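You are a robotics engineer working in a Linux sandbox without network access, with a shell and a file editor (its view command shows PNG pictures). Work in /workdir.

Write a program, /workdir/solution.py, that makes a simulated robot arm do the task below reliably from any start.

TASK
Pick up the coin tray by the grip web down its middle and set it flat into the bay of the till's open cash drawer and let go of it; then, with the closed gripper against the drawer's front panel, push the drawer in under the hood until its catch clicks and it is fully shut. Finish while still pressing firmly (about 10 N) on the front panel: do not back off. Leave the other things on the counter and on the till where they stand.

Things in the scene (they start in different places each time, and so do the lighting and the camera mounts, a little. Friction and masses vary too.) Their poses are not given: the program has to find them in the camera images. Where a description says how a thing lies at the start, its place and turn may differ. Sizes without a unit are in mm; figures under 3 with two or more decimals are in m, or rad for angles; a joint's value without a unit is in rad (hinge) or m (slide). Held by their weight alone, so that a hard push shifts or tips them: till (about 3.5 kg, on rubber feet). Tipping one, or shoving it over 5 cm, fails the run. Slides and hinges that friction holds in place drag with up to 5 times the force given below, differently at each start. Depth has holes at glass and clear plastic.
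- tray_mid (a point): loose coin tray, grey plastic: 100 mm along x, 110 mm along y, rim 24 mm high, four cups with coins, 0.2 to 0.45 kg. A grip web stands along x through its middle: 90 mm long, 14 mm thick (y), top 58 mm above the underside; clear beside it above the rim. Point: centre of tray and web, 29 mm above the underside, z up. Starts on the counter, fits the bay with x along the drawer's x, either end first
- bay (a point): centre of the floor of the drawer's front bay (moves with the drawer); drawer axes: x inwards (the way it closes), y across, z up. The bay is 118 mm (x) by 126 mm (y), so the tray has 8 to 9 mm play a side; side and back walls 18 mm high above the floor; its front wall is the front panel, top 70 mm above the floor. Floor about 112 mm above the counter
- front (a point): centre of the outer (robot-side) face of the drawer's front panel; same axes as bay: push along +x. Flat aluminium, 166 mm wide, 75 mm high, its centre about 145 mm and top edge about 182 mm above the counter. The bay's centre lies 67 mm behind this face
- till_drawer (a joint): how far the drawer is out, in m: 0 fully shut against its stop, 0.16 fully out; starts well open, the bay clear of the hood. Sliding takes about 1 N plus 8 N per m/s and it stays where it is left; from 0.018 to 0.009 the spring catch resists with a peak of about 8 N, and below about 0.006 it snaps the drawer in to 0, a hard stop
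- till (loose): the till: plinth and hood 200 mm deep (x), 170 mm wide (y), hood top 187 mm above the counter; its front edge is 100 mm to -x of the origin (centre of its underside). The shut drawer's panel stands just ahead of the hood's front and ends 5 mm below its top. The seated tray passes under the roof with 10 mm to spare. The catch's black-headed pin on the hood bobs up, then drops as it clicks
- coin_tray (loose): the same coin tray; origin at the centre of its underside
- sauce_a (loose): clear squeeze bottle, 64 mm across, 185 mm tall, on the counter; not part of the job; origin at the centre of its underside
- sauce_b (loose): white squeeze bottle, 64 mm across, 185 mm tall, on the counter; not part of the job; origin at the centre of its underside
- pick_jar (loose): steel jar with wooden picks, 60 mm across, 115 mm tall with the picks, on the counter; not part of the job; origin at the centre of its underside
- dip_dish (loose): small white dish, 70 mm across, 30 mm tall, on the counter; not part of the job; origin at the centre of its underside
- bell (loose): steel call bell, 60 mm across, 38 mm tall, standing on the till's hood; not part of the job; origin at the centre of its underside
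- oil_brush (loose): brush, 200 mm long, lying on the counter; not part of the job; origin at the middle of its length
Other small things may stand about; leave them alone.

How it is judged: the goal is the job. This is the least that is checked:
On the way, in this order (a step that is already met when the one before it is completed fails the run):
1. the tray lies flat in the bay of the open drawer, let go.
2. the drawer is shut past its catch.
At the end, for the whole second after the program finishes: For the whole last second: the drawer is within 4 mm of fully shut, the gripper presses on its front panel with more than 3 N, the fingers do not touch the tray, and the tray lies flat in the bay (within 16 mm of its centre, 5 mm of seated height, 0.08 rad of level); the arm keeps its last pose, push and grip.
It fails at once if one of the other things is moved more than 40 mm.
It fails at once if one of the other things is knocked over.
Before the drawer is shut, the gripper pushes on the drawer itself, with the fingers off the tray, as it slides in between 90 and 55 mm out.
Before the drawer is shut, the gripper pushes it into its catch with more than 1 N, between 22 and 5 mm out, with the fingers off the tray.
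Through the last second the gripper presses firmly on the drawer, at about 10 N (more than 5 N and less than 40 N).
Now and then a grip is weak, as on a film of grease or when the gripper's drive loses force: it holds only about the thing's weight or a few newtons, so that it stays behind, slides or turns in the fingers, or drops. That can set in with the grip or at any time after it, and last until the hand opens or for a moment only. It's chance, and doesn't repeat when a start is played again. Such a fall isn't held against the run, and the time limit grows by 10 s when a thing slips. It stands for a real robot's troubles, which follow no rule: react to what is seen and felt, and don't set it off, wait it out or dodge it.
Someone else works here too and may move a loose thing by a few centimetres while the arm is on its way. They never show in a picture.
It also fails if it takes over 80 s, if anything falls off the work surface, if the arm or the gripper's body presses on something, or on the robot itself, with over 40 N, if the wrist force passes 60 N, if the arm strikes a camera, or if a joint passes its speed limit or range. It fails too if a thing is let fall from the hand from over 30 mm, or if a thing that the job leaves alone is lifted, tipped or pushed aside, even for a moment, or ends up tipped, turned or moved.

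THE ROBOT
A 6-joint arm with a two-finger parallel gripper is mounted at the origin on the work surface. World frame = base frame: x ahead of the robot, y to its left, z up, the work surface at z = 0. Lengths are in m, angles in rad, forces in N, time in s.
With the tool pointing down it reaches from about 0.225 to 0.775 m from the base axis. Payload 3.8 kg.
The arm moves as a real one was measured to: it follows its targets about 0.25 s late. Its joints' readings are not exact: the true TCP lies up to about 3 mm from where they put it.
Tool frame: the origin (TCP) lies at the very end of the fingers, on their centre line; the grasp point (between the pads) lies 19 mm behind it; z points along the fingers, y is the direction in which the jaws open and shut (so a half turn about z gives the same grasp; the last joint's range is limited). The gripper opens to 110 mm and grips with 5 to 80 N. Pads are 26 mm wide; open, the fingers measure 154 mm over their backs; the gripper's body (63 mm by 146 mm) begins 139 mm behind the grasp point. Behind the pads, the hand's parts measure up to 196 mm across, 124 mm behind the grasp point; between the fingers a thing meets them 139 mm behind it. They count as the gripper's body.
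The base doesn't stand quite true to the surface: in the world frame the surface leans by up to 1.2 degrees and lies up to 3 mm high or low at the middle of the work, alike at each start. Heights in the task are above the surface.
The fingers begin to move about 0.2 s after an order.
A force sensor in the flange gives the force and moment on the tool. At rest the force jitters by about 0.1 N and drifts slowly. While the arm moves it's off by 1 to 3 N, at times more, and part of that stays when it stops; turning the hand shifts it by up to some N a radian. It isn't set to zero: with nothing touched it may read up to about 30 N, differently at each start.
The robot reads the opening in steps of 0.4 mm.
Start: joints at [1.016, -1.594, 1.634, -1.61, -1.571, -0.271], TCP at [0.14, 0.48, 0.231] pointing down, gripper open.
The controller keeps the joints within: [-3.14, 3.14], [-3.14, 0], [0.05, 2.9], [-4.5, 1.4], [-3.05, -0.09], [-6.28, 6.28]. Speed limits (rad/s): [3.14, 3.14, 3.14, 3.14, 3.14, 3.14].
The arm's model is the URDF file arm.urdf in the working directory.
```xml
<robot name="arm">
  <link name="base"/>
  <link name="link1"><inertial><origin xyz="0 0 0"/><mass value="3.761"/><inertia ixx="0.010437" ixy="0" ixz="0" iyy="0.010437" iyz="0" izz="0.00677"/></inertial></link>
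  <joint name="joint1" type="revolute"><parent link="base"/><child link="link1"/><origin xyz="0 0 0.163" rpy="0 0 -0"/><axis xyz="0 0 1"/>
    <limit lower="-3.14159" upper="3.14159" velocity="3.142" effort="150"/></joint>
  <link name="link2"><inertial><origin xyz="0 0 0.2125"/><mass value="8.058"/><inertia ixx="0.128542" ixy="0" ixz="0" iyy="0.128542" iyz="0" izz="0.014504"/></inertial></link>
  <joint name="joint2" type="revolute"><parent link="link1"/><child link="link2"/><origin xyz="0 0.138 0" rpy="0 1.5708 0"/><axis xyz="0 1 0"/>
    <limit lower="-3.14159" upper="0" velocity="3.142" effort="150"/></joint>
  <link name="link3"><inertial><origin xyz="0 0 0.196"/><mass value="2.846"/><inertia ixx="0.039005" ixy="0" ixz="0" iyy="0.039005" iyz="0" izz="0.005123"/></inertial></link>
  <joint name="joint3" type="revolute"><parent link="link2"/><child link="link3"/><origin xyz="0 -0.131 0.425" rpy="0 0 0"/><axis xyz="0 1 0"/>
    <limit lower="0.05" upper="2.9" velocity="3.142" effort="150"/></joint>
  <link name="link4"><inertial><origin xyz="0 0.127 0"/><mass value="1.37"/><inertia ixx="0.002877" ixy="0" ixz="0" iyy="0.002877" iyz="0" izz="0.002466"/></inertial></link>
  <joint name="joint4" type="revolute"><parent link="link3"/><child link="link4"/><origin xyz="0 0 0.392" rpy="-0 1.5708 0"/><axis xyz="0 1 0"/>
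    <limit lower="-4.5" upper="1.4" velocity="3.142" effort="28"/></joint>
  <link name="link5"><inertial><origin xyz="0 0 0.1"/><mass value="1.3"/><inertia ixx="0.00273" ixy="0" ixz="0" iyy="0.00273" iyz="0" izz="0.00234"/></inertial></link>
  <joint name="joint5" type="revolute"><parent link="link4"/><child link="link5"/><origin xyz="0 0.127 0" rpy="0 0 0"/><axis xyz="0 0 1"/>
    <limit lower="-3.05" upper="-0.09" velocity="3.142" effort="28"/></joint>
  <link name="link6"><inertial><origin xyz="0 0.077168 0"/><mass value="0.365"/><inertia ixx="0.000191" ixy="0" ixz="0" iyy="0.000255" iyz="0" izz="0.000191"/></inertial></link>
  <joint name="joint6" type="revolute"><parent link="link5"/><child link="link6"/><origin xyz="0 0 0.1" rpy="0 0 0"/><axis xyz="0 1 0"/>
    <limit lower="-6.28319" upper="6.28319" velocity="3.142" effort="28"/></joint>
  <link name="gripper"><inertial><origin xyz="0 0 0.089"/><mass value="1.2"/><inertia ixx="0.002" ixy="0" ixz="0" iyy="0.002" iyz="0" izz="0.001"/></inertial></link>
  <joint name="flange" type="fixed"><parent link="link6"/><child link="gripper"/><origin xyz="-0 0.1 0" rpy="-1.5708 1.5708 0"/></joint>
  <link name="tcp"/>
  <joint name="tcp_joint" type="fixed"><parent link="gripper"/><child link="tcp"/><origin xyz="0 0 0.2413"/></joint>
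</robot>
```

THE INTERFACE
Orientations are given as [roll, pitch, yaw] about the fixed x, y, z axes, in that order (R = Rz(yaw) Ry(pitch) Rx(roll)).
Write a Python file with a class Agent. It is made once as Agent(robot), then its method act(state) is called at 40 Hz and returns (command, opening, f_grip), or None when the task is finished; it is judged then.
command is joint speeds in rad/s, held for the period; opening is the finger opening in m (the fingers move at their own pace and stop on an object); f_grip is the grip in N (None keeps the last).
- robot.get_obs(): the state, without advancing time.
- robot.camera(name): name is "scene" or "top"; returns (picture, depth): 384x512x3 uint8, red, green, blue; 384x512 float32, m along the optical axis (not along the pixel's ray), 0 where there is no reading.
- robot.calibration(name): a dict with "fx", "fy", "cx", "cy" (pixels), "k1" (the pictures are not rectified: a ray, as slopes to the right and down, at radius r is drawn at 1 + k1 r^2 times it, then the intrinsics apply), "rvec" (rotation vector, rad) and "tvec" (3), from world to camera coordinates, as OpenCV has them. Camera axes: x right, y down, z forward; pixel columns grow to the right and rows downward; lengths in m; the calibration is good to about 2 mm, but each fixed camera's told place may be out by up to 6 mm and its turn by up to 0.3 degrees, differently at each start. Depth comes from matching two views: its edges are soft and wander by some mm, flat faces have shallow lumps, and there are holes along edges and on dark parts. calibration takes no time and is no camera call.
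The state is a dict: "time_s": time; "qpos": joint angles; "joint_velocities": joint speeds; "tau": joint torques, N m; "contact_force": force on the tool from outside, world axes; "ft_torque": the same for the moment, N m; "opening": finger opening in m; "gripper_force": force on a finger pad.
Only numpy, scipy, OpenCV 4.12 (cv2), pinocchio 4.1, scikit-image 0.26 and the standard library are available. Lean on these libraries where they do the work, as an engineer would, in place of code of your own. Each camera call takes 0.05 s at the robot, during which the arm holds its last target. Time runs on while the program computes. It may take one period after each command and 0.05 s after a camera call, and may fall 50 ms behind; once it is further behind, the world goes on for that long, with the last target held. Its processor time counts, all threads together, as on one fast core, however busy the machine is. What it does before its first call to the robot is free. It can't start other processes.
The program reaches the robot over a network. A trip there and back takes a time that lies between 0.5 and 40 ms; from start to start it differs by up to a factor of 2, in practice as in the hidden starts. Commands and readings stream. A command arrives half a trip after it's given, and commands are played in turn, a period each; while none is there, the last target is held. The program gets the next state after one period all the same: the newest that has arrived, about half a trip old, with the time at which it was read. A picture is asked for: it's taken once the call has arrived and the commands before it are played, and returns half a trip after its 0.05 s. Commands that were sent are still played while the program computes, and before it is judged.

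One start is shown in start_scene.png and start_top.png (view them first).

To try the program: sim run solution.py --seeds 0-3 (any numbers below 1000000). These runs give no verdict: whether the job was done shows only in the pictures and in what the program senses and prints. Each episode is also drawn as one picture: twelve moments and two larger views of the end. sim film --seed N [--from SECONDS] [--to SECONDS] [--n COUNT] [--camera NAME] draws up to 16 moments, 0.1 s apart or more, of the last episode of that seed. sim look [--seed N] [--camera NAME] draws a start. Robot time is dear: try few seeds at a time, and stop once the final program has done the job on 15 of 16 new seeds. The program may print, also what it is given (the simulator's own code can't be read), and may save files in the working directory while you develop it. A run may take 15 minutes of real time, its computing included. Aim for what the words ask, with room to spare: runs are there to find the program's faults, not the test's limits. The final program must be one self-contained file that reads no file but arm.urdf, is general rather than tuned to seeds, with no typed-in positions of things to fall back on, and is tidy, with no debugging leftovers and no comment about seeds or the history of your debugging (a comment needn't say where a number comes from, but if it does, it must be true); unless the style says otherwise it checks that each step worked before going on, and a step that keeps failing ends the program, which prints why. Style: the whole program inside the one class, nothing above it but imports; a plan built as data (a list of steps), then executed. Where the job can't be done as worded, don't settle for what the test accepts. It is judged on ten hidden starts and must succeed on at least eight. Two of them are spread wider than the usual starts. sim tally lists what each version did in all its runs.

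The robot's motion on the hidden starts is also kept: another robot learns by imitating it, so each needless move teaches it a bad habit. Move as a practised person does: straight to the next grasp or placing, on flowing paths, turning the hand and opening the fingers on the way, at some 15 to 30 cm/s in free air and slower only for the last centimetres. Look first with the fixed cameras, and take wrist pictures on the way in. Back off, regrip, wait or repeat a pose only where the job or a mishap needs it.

```bash
cd /workdir; ls -la; sim --help; cat arm.urdf | head -5; nproc
```

View /workdir/start_scene.png

View /workdir/start_top.png

```text
total 576
drwxr-xr-x  3 agent agent   4096 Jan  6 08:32 .
drwxr-xr-x 23 root  root    4096 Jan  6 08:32 ..
-rw-r--r--  1 agent agent   2853 Jan  1  1970 arm.urdf
drwxr-xr-x  2 agent agent   4096 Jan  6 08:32 pics
-rw-r--r--  1 agent agent 327913 Jan  1  1970 start_scene.png
-rw-r--r--  1 agent agent 240260 Jan  1  1970 start_top.png
usage: sim [-h] {run,look,film,tally} ...

positional arguments:
  {run,look,film,tally}

options:
  -h, --help            show this help message and exit
<robot name="arm">
  <link name="base"/>
  <link name="link1"><inertial><origin xyz="0 0 0"/><mass value="3.761"/><inertia ixx="0.010437" ixy="0" ixz="0" iyy="0.010437" iyz="0" izz="0.00677"/></inertial></link>
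  <joint name="joint1" type="revolute"><parent link="base"/><child link="link1"/><origin xyz="0 0 0.163" rpy="0 0 -0"/><axis xyz="0 0 1"/>
    <limit lower="-3.14159" upper="3.14159" velocity="3.142" effort="150"/></joint>
4
```

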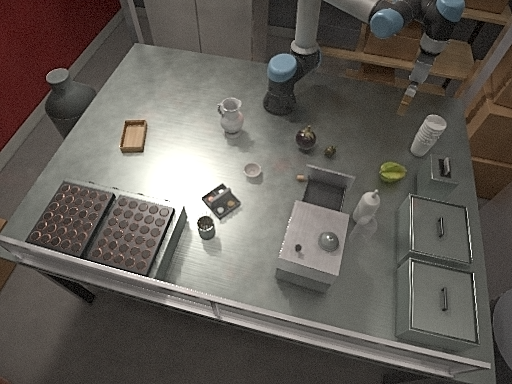

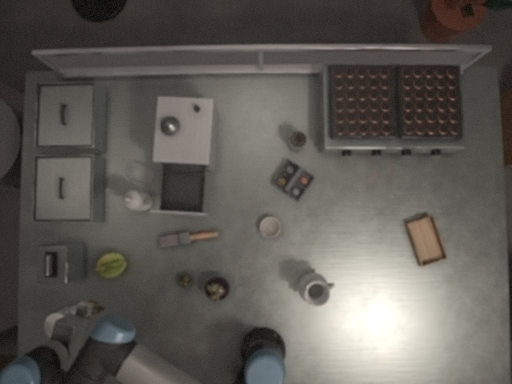

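```bash
cd /workdir; ls pics; sim run --help; sim look --help; sim film --help; sim tally; python3 -c "import cv2,pinocchio,scipy;print(cv2.__version__)"; python3 -c "import matplotlib"
```

```text
usage: sim run [-h] [--seeds SEEDS] [--film] program

positional arguments:
  program

options:
  -h, --help     show this help message and exit
  --seeds SEEDS
  --film
usage: sim look [-h] [--seed SEED] [--camera CAMERA]

options:
  -h, --help       show this help message and exit
  --seed SEED
  --camera CAMERA
usage: sim film [-h] [--seed SEED] [--from START] [--to STOP] [--n N]
                [--camera CAMERA]

options:
  -h, --help       show this help message and exit
  --seed SEED
  --from START
  --to STOP
  --n N
  --camera CAMERA
no runs yet
4.12.0
Traceback (most recent call last):
  File "<string>", line 1, in <module>
    import matplotlib
ModuleNotFoundError: No module named 'matplotlib'
```

```bash
cd /workdir; mkdir -p data; cat > cap.py <<'E'
import numpy as np, pickle, time, os
class Agent:
    def __init__(s, robot):
        s.r=robot
    def act(s, st):
        d={'st':st}
        for n in ('scene','top'):
            d[n]=[s.r.camera(n) for _ in range(3)]
            d[n+'_cal']=s.r.calibration(n)
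        k=len(os.listdir('data'))
        pickle.dump(d,open(f'data/c{k:02d}.pkl','wb'))
        print(k,st,d['scene_cal'],d['top_cal'],s.r.get_obs()['time_s'])
        return None
E
time sim run cap.py --seeds 0-7; ls data pics
```

```text
seed 0: ran (1.61 s)
  peaks (forces smoothed over 0.04 s; joint_speed as a share of its limit): {'wrist_N': 0.02, 'joint_speed': 0.0}
  printed:
    0 {'time_s': 0.0, 'qpos': array([ 1.015704, -1.594296,  1.6338  , -1.610304, -1.5708  , -0.271308]), 'joint_velocities': array([ 0.00081391, -0.00080751, -0.0020846 , -0.00037988, -0.00178255,
            0.00010853]), 'tau': array([-4.12381387e-03, -2.24894564e+01, -2.46241170e+01, -2.86420493e+00,
            2.59543817e-02,  2.16330208e-03]), 'contact_force': array([  9.11067837,  17.67567077, -29.61726965]), 'ft_torque': array([ 0.75846936, -0.07026044,  0.19278797]), 'gripper_force': 0.0, 'opening': 0.110366} {'fx': 341.68370856765364, 'fy': 341.68370856765364, 'cx': 247.11531086306064, 'cy': 183.96571266397024, 'k1': -0.06609774459650854, 'rvec': array([ 1.71692453,  2.07936074, -0.65529021]), 'tvec': array([ 0.09905491, -0.35067985,  1.5646819 ])} {'fx': 399.6492171353623, 'fy': 399.6492171353623, 'cx': 253.61011121218834, 'cy': 188.74547704420158, 'k1': -0.06349798873692762, 'rvec': array([ 2.20820563, -2.18231037,  0.09779951]), 'tvec': array([-0.00200711,  0.53512151,  1.31099566])} 0.3083
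seed 1: ran (1.61 s)
  peaks (forces smoothed over 0.04 s; joint_speed as a share of its limit): {'wrist_N': 0.02, 'joint_speed': 0.0}
  printed:
    3 {'time_s': 0.0, 'qpos': array([ 1.015704, -1.594296,  1.6338  , -1.610304, -1.5708  , -0.271296]), 'joint_velocities': array([-0.00065846,  0.00023041, -0.00177057,  0.00041765,  0.0023146 ,
            0.00196632]), 'tau': array([-2.95404412e-03, -2.24965299e+01, -2.46214472e+01, -2.86340384e+00,
            3.19152680e-02,  5.02891803e-03]), 'contact_force': array([  2.67777077, -16.73312782,  -7.63404041]), 'ft_torque': array([ 0.03390637, -0.07493388,  0.19592158]), 'gripper_force': 0.0, 'opening': 0.110366} {'fx': 341.68370856765364, 'fy': 341.68370856765364, 'cx': 247.11531086306064, 'cy': 183.96571266397024, 'k1': -0.06609774459650854, 'rvec': array([ 1.72255339,  2.12522435, -0.65019129]), 'tvec': array([ 0.12078808, -0.38762381,  1.54462796])} {'fx': 399.6492171353623, 'fy': 399.6492171353623, 'cx': 253.61011121218834, 'cy': 188.74547704420158, 'k1': -0.06349798873692762, 'rvec': array([ 2.22286067, -2.18783645,  0.12773728]), 'tvec': array([-0.01509532,  0.53655326,  1.29170645])} 0.3083
seed 2: ran (1.61 s)
  peaks (forces smoothed over 0.04 s; joint_speed as a share of its limit): {'wrist_N': 0.02, 'joint_speed': 0.0}
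  printed:
    1 {'time_s': 0.0, 'qpos': array([ 1.015704, -1.594296,  1.6338  , -1.610304, -1.5708  , -0.271296]), 'joint_velocities': array([-0.00092397, -0.00109894,  0.00140157,  0.00127447,  0.00128292,
           -0.00145706]), 'tau': array([-4.10443541e-03, -2.25012849e+01, -2.46243278e+01, -2.86431247e+00,
            2.64438504e-02, -3.88009972e-03]), 'contact_force': array([ -0.67970719,  -6.47305532, -25.38544249]), 'ft_torque': array([-0.09675336, -0.36314933,  0.09713464]), 'gripper_force': 0.0, 'opening': 0.110366} {'fx': 341.68370856765364, 'fy': 341.68370856765364, 'cx': 247.11531086306064, 'cy': 183.96571266397024, 'k1': -0.06609774459650854, 'rvec': array([ 1.69012115,  2.12024057, -0.64527976]), 'tvec': array([ 0.09900968, -0.35638235,  1.5413999 ])} {'fx': 399.6492171353623, 'fy': 399.6492171353623, 'cx': 253.61011121218834, 'cy': 188.74547704420158, 'k1': -0.06349798873692762, 'rvec': array([ 2.18623916, -2.1816228 ,  0.0621255 ]), 'tvec': array([0.03160634, 0.52574581, 1.29619703])} 0.3083
seed 3: ran (1.61 s)
  peaks (forces smoothed over 0.04 s; joint_speed as a share of its limit): {'wrist_N': 0.02, 'joint_speed': 0.0}
  printed:
    2 {'time_s': 0.0, 'qpos': array([ 1.015704, -1.594296,  1.6338  , -1.610304, -1.5708  , -0.271296]), 'joint_velocities': array([-0.00127461,  0.0009189 ,  0.00028061,  0.00169831, -0.00042783,
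           -0.00095705]), 'tau': array([-8.61927061e-03, -2.25092737e+01, -2.46255431e+01, -2.85826061e+00,
            2.89893547e-02, -7.67986020e-04]), 'contact_force': array([ 8.30725944, -0.0946665 ,  0.65613123]), 'ft_torque': array([-0.01643166, -0.10192636,  0.06851621]), 'gripper_force': 0.0, 'opening': 0.110366} {'fx': 341.68370856765364, 'fy': 341.68370856765364, 'cx': 247.11531086306064, 'cy': 183.96571266397024, 'k1': -0.06609774459650854, 'rvec': array([ 1.68094576,  2.12454294, -0.67848983]), 'tvec': array([ 0.1341642 , -0.34632303,  1.55411318])} {'fx': 399.6492171353623, 'fy': 399.6492171353623, 'cx': 253.61011121218834, 'cy': 188.74547704420158, 'k1': -0.06349798873692762, 'rvec': array([ 2.22990652, -2.19629408,  0.05164525]), 'tvec': array([-0.00976497,  0.51102161,  1.34579553])} 0.3083
seed 4: ran (1.61 s)
  peaks (forces smoothed over 0.04 s; joint_speed as a share of its limit): {'wrist_N': 0.02, 'joint_speed': 0.0}
  printed:
    4 {'time_s': 0.0, 'qpos': array([ 1.015704, -1.594296,  1.6338  , -1.610304, -1.5708  , -0.271296]), 'joint_velocities': array([-0.0004835 ,  0.00035926, -0.00055801, -0.00044413, -0.00098993,
            0.000615  ]), 'tau': array([-5.04517870e-03, -2.25054703e+01, -2.46255673e+01, -2.86217330e+00,
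            2.16196756e-02, -2.94628777e-03]), 'contact_force': array([-20.60541982,  -1.66766495,  -6.26486463]), 'ft_torque': array([-0.11717626,  0.60051758,  0.24698431]), 'gripper_force': 0.0, 'opening': 0.110366} {'fx': 341.68370856765364, 'fy': 341.68370856765364, 'cx': 247.11531086306064, 'cy': 183.96571266397024, 'k1': -0.06609774459650854, 'rvec': array([ 1.6652184 ,  2.07695575, -0.69755367]), 'tvec': array([ 0.11190786, -0.30174061,  1.57779284])} {'fx': 399.6492171353623, 'fy': 399.6492171353623, 'cx': 253.61011121218834, 'cy': 188.74547704420158, 'k1': -0.06349798873692762, 'rvec': array([ 2.16623841, -2.22485621,  0.09655055]), 'tvec': array([0.00893807, 0.54966451, 1.31631915])} 0.3083
seed 5: ran (1.61 s)
  peaks (forces smoothed over 0.04 s; joint_speed as a share of its limit): {'wrist_N': 0.02, 'joint_speed': 0.0}
  printed:
    6 {'time_s': 0.0, 'qpos': array([ 1.015704, -1.594296,  1.6338  , -1.610304, -1.5708  , -0.271296]), 'joint_velocities': array([ 3.27762816e-04,  2.10215439e-03, -9.90426002e-04, -1.39409136e-03,
            6.48999951e-04,  7.50549563e-05]), 'tau': array([-4.51160639e-03, -2.25153569e+01, -2.46309703e+01, -2.85968703e+00,
            2.01718777e-02,  2.51696007e-03]), 'contact_force': array([  4.11338637, -20.81508865,  -4.04517695]), 'ft_torque': array([-1.34442656, -0.10140893, -0.85902029]), 'gripper_force': 0.0, 'opening': 0.110366} {'fx': 341.68370856765364, 'fy': 341.68370856765364, 'cx': 247.11531086306064, 'cy': 183.96571266397024, 'k1': -0.06609774459650854, 'rvec': array([ 1.68524289,  2.10721071, -0.68305495]), 'tvec': array([ 0.12999568, -0.34854537,  1.5714056 ])} {'fx': 399.6492171353623, 'fy': 399.6492171353623, 'cx': 253.61011121218834, 'cy': 188.74547704420158, 'k1': -0.06349798873692762, 'rvec': array([ 2.19667952, -2.21019885,  0.09578499]), 'tvec': array([-0.00300719,  0.52680669,  1.32909113])} 0.3083
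seed 6: ran (1.61 s)
  peaks (forces smoothed over 0.04 s; joint_speed as a share of its limit): {'wrist_N': 0.02, 'joint_speed': 0.0}
  printed:
    5 {'time_s': 0.0, 'qpos': array([ 1.015704, -1.594296,  1.6338  , -1.610304, -1.5708  , -0.271296]), 'joint_velocities': array([-0.00140182,  0.00169078,  0.00020446, -0.00061224, -0.00068933,
            0.00077385]), 'tau': array([-6.72256609e-03, -2.25060396e+01, -2.46246847e+01, -2.85711818e+00,
            3.16063781e-02,  2.41769277e-03]), 'contact_force': array([-9.29478175, 23.46955177,  2.62622463]), 'ft_torque': array([ 0.77189182,  0.31776675, -0.20105675]), 'gripper_force': 0.0, 'opening': 0.110366} {'fx': 341.68370856765364, 'fy': 341.68370856765364, 'cx': 247.11531086306064, 'cy': 183.96571266397024, 'k1': -0.06609774459650854, 'rvec': array([ 1.67750666,  2.11187143, -0.66848414]), 'tvec': array([ 0.11261131, -0.3437945 ,  1.57272098])} {'fx': 399.6492171353623, 'fy': 399.6492171353623, 'cx': 253.61011121218834, 'cy': 188.74547704420158, 'k1': -0.06349798873692762, 'rvec': array([ 2.2142186 , -2.17064452,  0.12947507]), 'tvec': array([-0.01773694,  0.54990879,  1.28249872])} 0.3083
seed 7: ran (1.61 s)
  peaks (forces smoothed over 0.04 s; joint_speed as a share of its limit): {'wrist_N': 0.02, 'joint_speed': 0.0}
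  printed:
    7 {'time_s': 0.0, 'qpos': array([ 1.015704, -1.594296,  1.6338  , -1.610304, -1.5708  , -0.271296]), 'joint_velocities': array([-1.09983332e-03, -6.44925057e-05,  1.60099612e-04,  6.98013223e-04,
            1.75827496e-03, -1.12220941e-03]), 'tau': array([-5.18524718e-03, -2.24999578e+01, -2.46290570e+01, -2.85197378e+00,
            2.23105360e-02, -7.49618313e-03]), 'contact_force': array([  4.92214446, -16.49282737,   1.84589399]), 'ft_torque': array([-0.38861771, -0.12723812, -0.04066226]), 'gripper_force': 0.0, 'opening': 0.110366} {'fx': 341.68370856765364, 'fy': 341.68370856765364, 'cx': 247.11531086306064, 'cy': 183.96571266397024, 'k1': -0.06609774459650854, 'rvec': array([ 1.74392882,  2.0845012 , -0.6609972 ]), 'tvec': array([ 0.10191792, -0.36729091,  1.52517704])} {'fx': 399.6492171353623, 'fy': 399.6492171353623, 'cx': 253.61011121218834, 'cy': 188.74547704420158, 'k1': -0.06349798873692762, 'rvec': array([ 2.21374454, -2.14795691,  0.09892522]), 'tvec': array([0.00671896, 0.53853432, 1.2943789 ])} 0.3083
8 run
data:
c00.pkl
c01.pkl
c02.pkl
c03.pkl
c04.pkl
c05.pkl
c06.pkl
c07.pkl

pics:

real	0m8.262s
user	0m0.024s
sys	0m0.004s
```

```bash
cd /workdir; cat > viz.py <<'E'
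import numpy as np,cv2,pickle
def cloud(dep,c):
    v,u=np.mgrid[:384,:512]
    K=np.array([[c['fx'],0,c['cx']],[0,c['fy'],c['cy']],[0,0,1]])
    n=cv2.undistortPoints(np.stack([u,v],-1).reshape(-1,1,2).astype(float),K,np.array([c['k1'],0,0,0])).reshape(384,512,2)
    P=np.dstack([n,np.ones((384,512))])*dep[...,None]
    R=cv2.Rodrigues(c['rvec'])[0]
    return (P-c['tvec'])@R
def hcol(z,ok,lo=-0.01,hi=0.22):
    im=cv2.applyColorMap(np.uint8(np.clip((z-lo)/(hi-lo),0,1)*255),cv2.COLORMAP_TURBO); im[~ok]=0; return im
if __name__=='__main__':
  for n in('top','scene'):
    ims=[]
    for k in range(8):
        d=pickle.load(open(f'data/c{k:02d}.pkl','rb'))
        im,dep=d[n][0];P=cloud(dep,d[n+'_cal'])
        ims.append(np.hstack([im[...,::-1],hcol(P[...,2],dep>0)]))
        c=d[n+'_cal'];R=cv2.Rodrigues(c['rvec'])[0];print(-R.T@c['tvec'])
    cv2.imwrite(f'pics/{n}.png',np.vstack([np.hstack(ims[i:i+2]) for i in range(0,8,2)]))
E
python3 viz.py
```

View /workdir/pics/top.png

View /workdir/pics/scene.png

```text
[0.44250893 0.02962406 1.34475906]
[0.43970596 0.02129404 1.32805858]
[0.46857472 0.01846094 1.36106612]
[0.44188872 0.04992081 1.32622211]
[0.45855173 0.02124394 1.35062432]
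[0.43754031 0.03383883 1.32473795]
[0.44569314 0.02962919 1.35812271]
[0.42674157 0.02930457 1.33510822]
[1.1660025  0.14451918 1.09570529]
[1.13852995 0.17063801 1.08965921]
[1.15553642 0.17044225 1.09036346]
[1.1501531  0.16527169 1.09569642]
[1.17904228 0.16097577 1.08487193]
[1.16805282 0.17257618 1.10008968]
[1.17817977 0.16563197 1.09185933]
[1.14119118 0.15045499 1.0707478 ]
```

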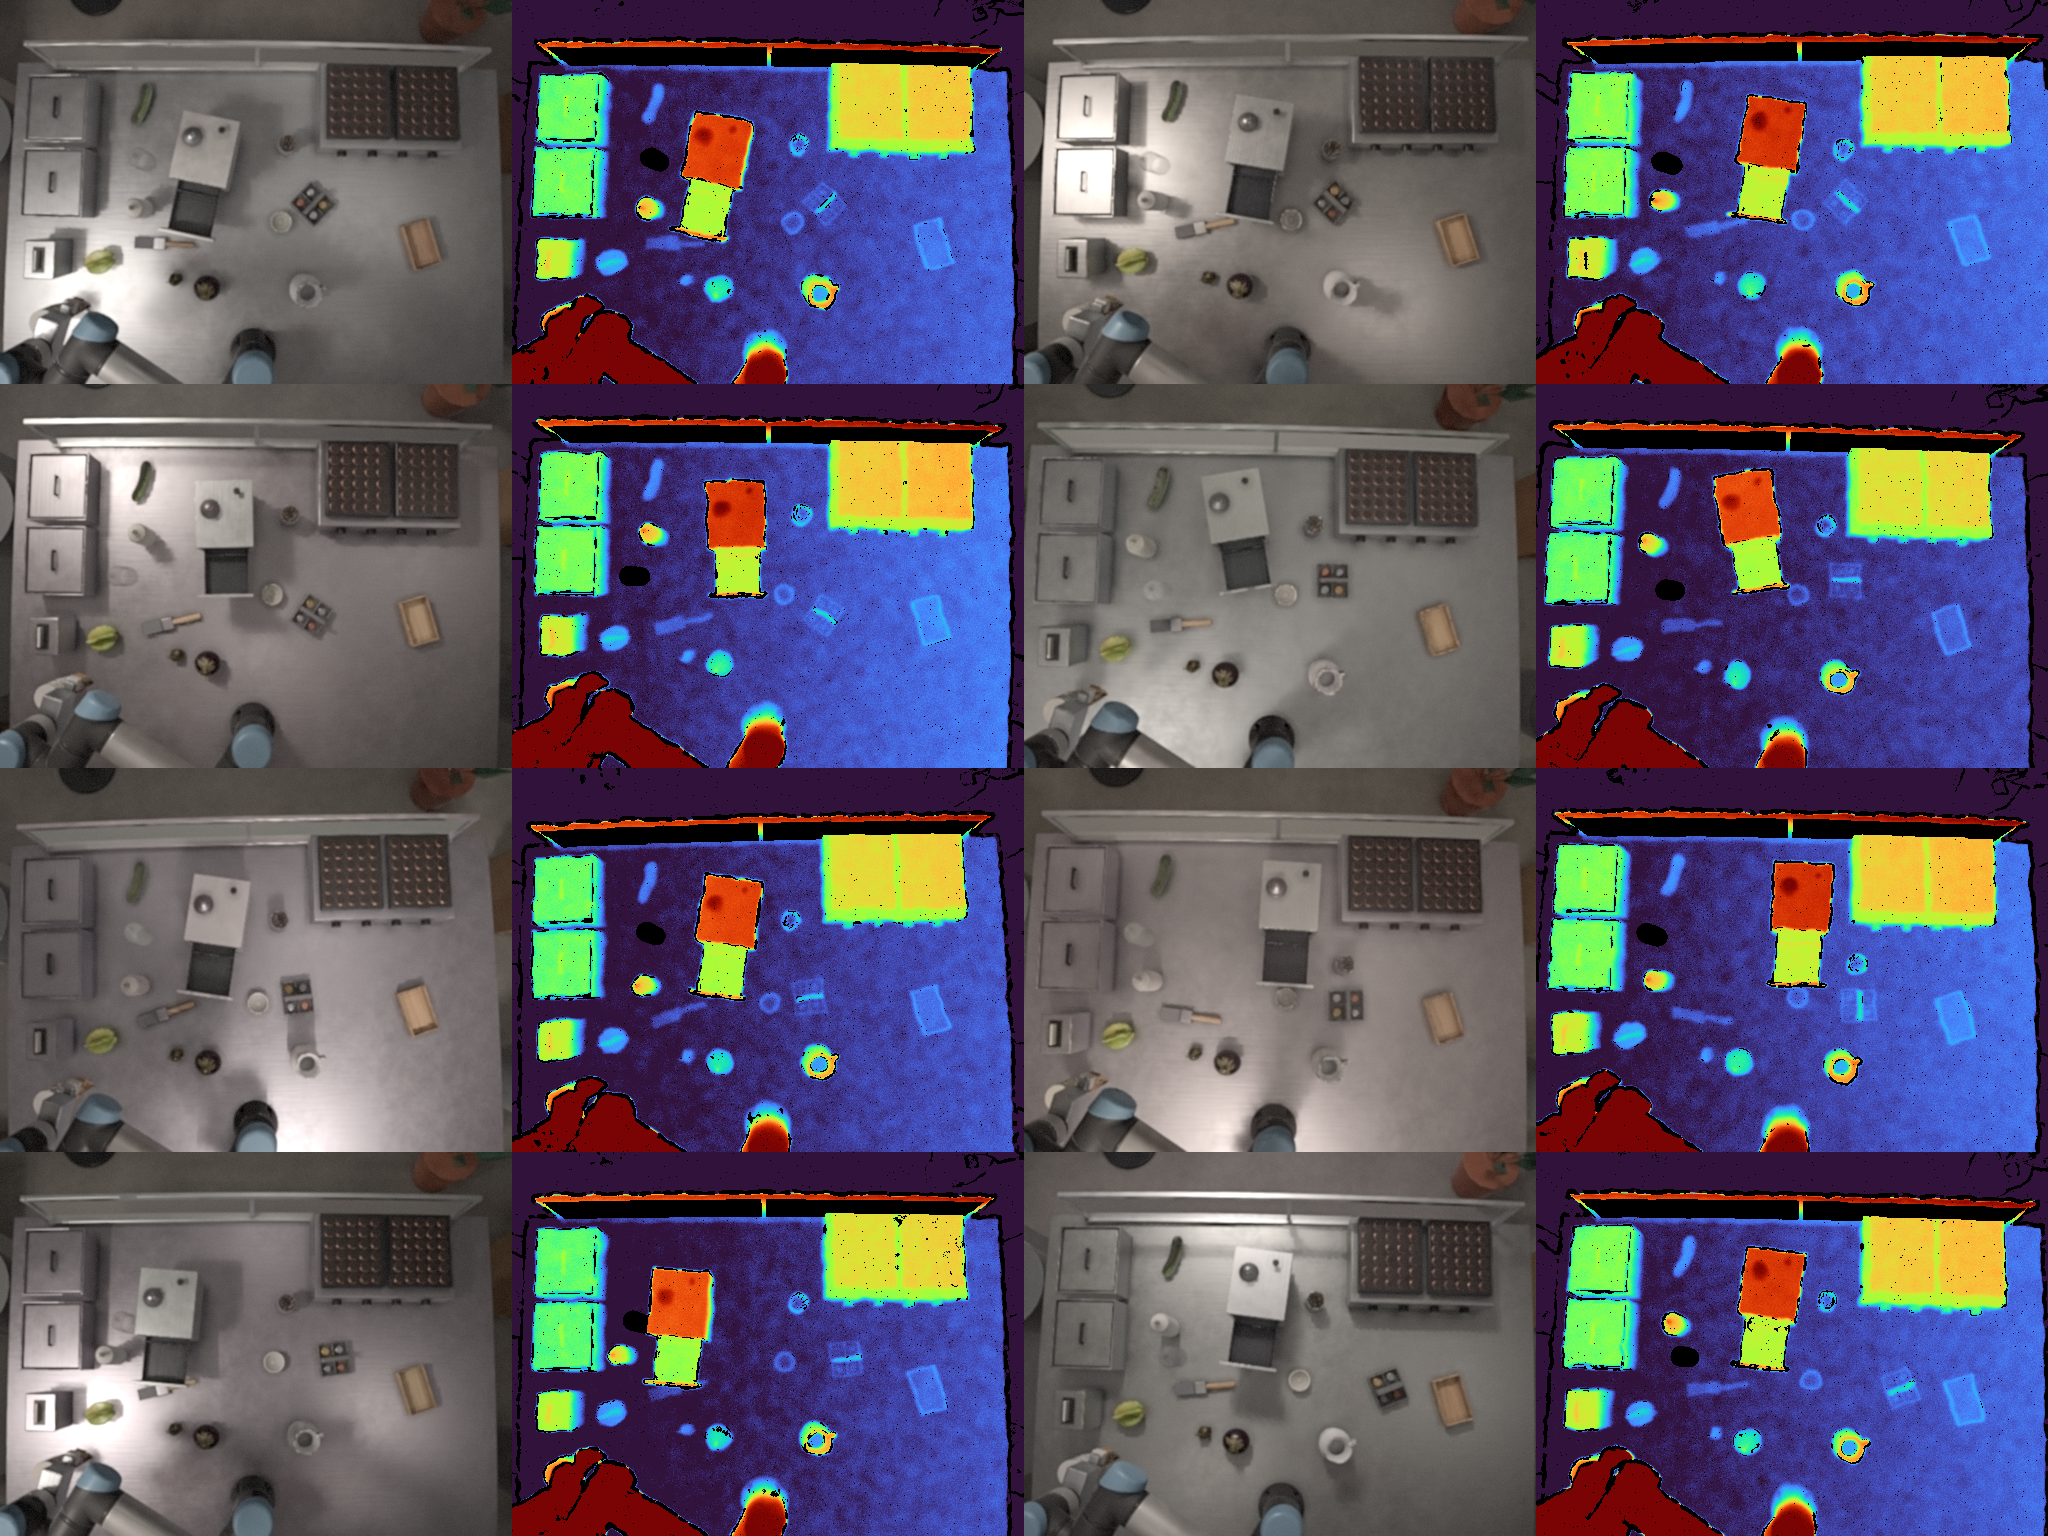

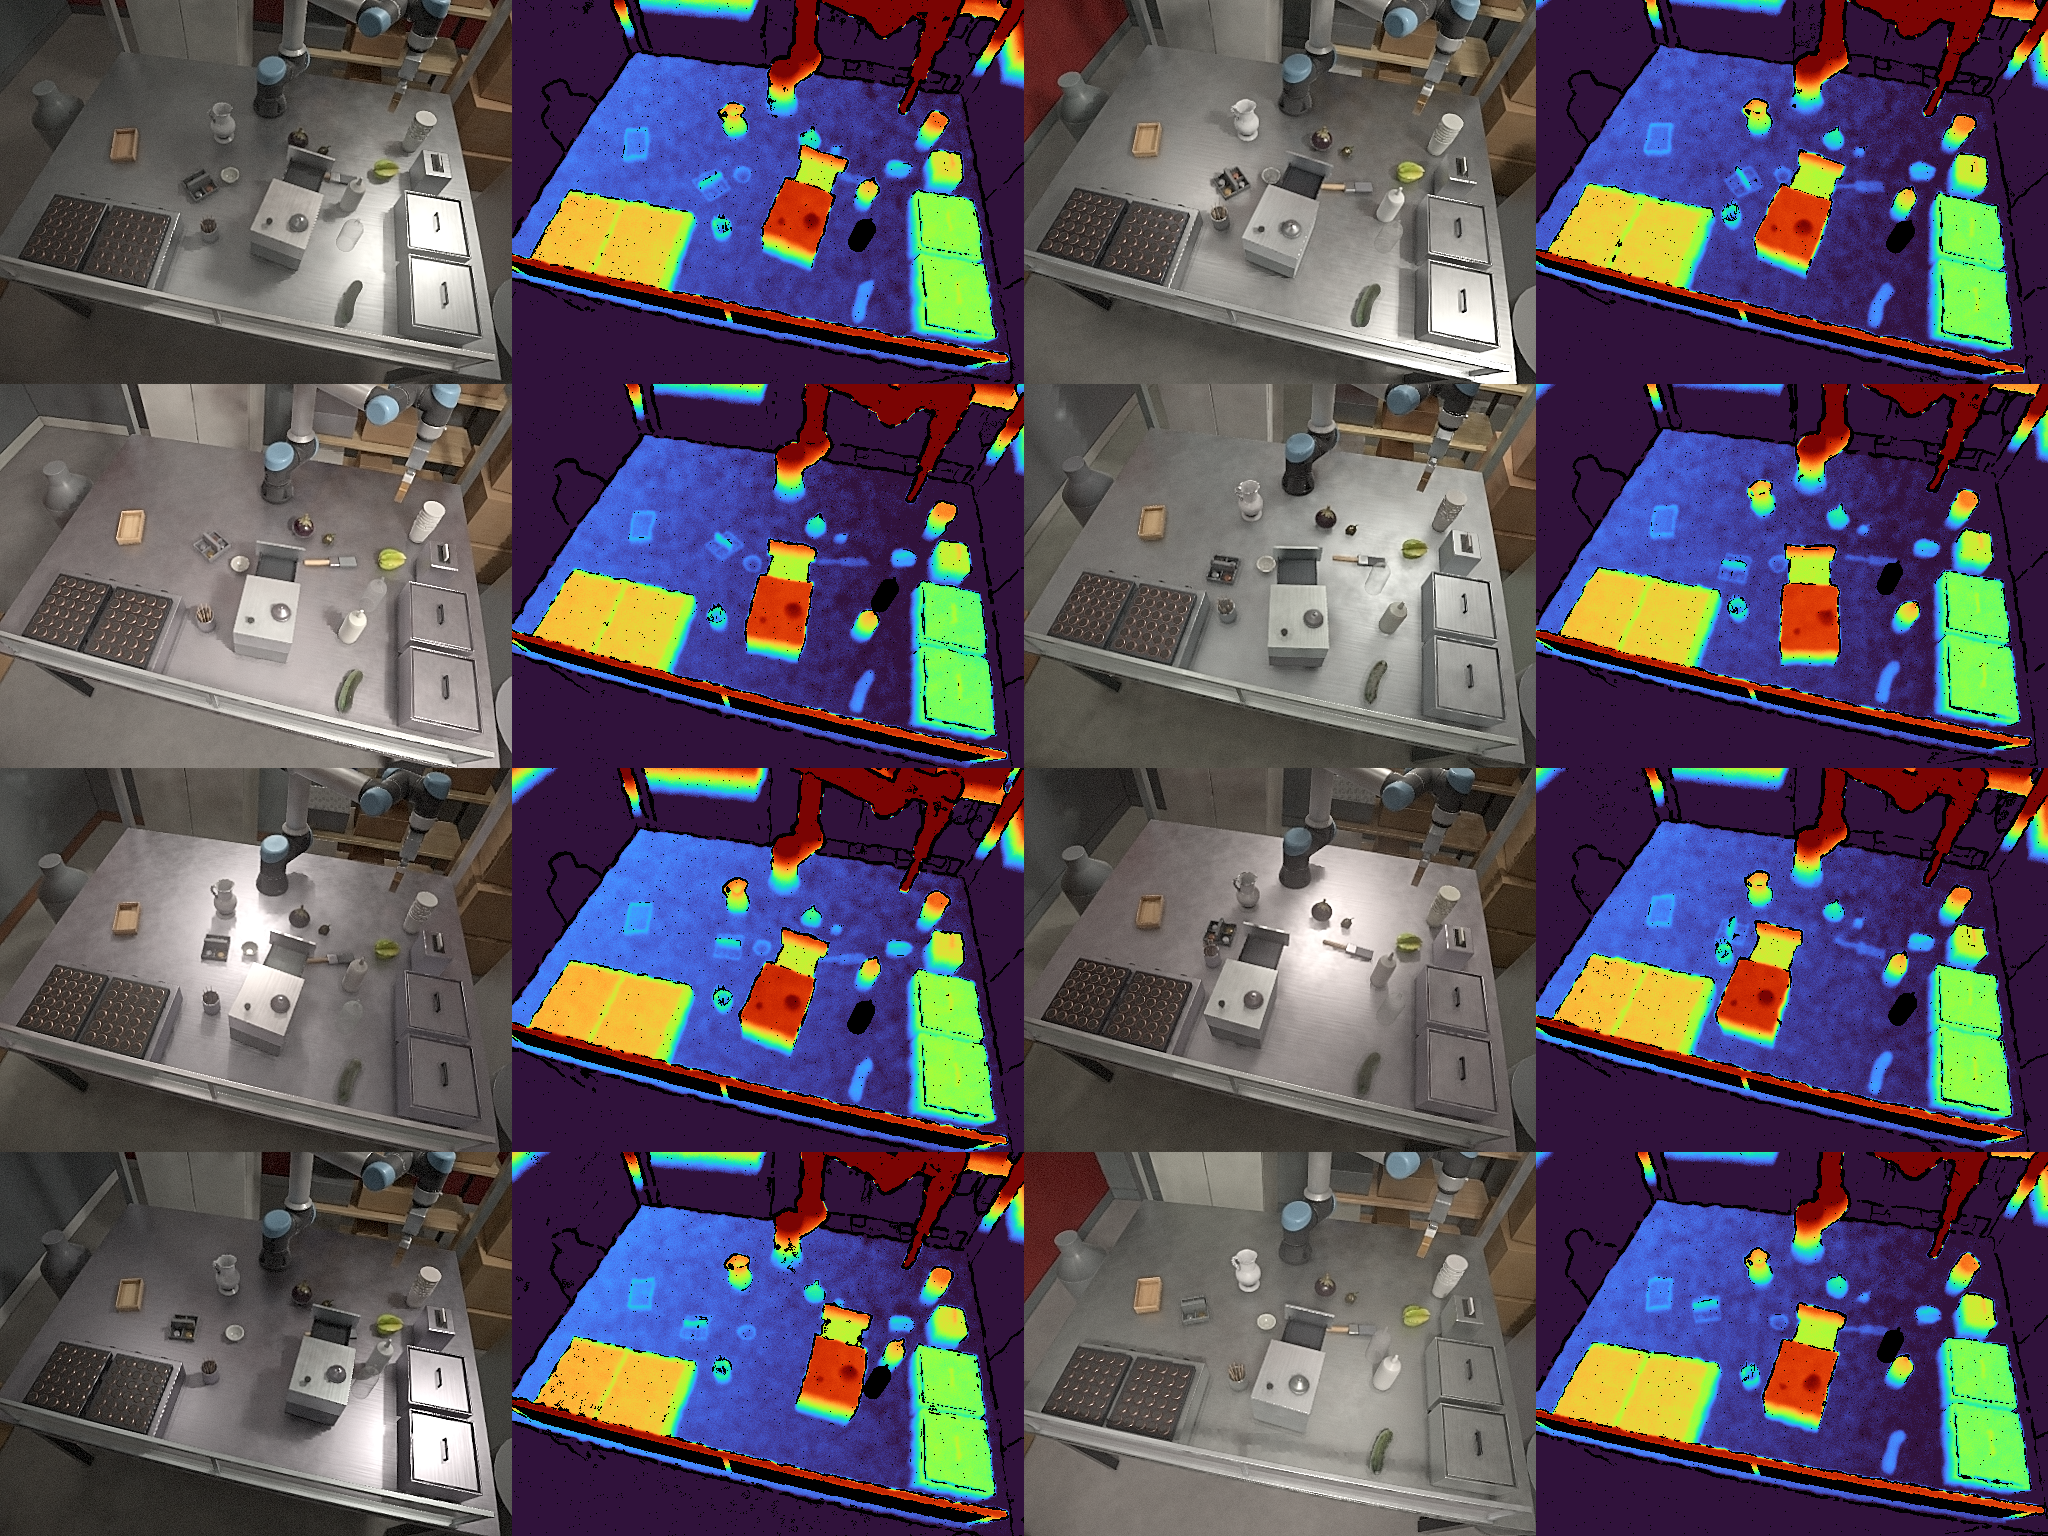

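```bash
cd /workdir; cat > viz2.py <<'E'
from viz import *
def plane(P,ok):
    Q=P[ok&(P[...,0]>0.15)&(P[...,0]<0.85)&(abs(P[...,1])<0.6)&(abs(P[...,2])<0.03)]
    A=np.c_[Q[:,:2],np.ones(len(Q))];m=np.ones(len(Q),bool)
    for t in(.01,.006,.005,.005):
        c=np.linalg.lstsq(A[m],Q[m,2],rcond=None)[0];m=abs(A@c-Q[:,2])<t
    return c,np.std((A@c-Q[:,2])[m])
for k in range(8):
    d=pickle.load(open(f'data/c{k:02d}.pkl','rb'))
    for n in('top','scene'):
        dep=d[n][0][1];P=cloud(dep,d[n+'_cal']);c,s=plane(P,dep>0)
        ok=(dep>0)&(d[n][1][1]>0)
        print(k,n,np.round(c,4),round(s,4),'mid',round(c@[.5,0,1],4),'temporal',np.median(abs(dep-d[n][1][1])[ok]))
rows=[]
for k in (0,4):
  d=pickle.load(open(f'data/c{k:02d}.pkl','rb'))
  for n,sl in(('top',np.s_[90:260,160:350]),('scene',np.s_[130:300,170:360])):
    im,dep=d[n][0];P=cloud(dep,d[n+'_cal']);c,s=plane(P,dep>0);h=P[...,2]-P[...,:2]@c[:2]-c[2]
    r=np.hstack([np.uint8(np.clip(im[...,::-1]*1.4,0,255))[sl],hcol(h,dep>0,-.005,.07)[sl],hcol(h,dep>0,.09,.2)[sl]])
    rows.append(cv2.resize(r,None,fx=3.5,fy=3.5,interpolation=cv2.INTER_NEAREST))
cv2.imwrite('pics/z0.png',np.vstack(rows[:2]));cv2.imwrite('pics/z1.png',np.vstack(rows[2:]))
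E
python3 viz2.py
```

View /workdir/pics/z0.png

View /workdir/pics/z1.png

```text
0 top [-0.001  -0.0211  0.0008] 0.0025 mid 0.0003 temporal 0.0030872822
0 scene [-0.0004 -0.0174  0.0066] 0.0024 mid 0.0063 temporal 0.003560543
1 top [ 0.0015 -0.0191  0.0043] 0.0025 mid 0.0051 temporal 0.0029544234
1 scene [-0.001  -0.0173  0.0014] 0.0024 mid 0.0009 temporal 0.0034611225
2 top [ 0.0006 -0.0251  0.0049] 0.0025 mid 0.0052 temporal 0.00311625
2 scene [ 0.0018 -0.0224  0.0007] 0.0024 mid 0.0016 temporal 0.0035196543
3 top [ 0.0001 -0.0161 -0.0033] 0.0025 mid -0.0033 temporal 0.003060937
3 scene [ 0.0045 -0.019  -0.0006] 0.0024 mid 0.0017 temporal 0.0035425425
4 top [-0.0001 -0.0189 -0.0017] 0.0025 mid -0.0018 temporal 0.0031912923
4 scene [-0.0028 -0.0217  0.0111] 0.0024 mid 0.0097 temporal 0.003543377
5 top [ 0.003  -0.024   0.0025] 0.0025 mid 0.004 temporal 0.0030269623
5 scene [ 0.0024 -0.0202  0.004 ] 0.0024 mid 0.0052 temporal 0.0035175085
6 top [ 0.0002 -0.0205 -0.0048] 0.0025 mid -0.0047 temporal 0.0032020807
6 scene [ 0.0003 -0.0232  0.0085] 0.0024 mid 0.0086 temporal 0.0035099983
7 top [ 0.0055 -0.0215 -0.0002] 0.0025 mid 0.0025 temporal 0.003032446
7 scene [-0.0012 -0.0202  0.0021] 0.0023 mid 0.0015 temporal 0.0033997297
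```

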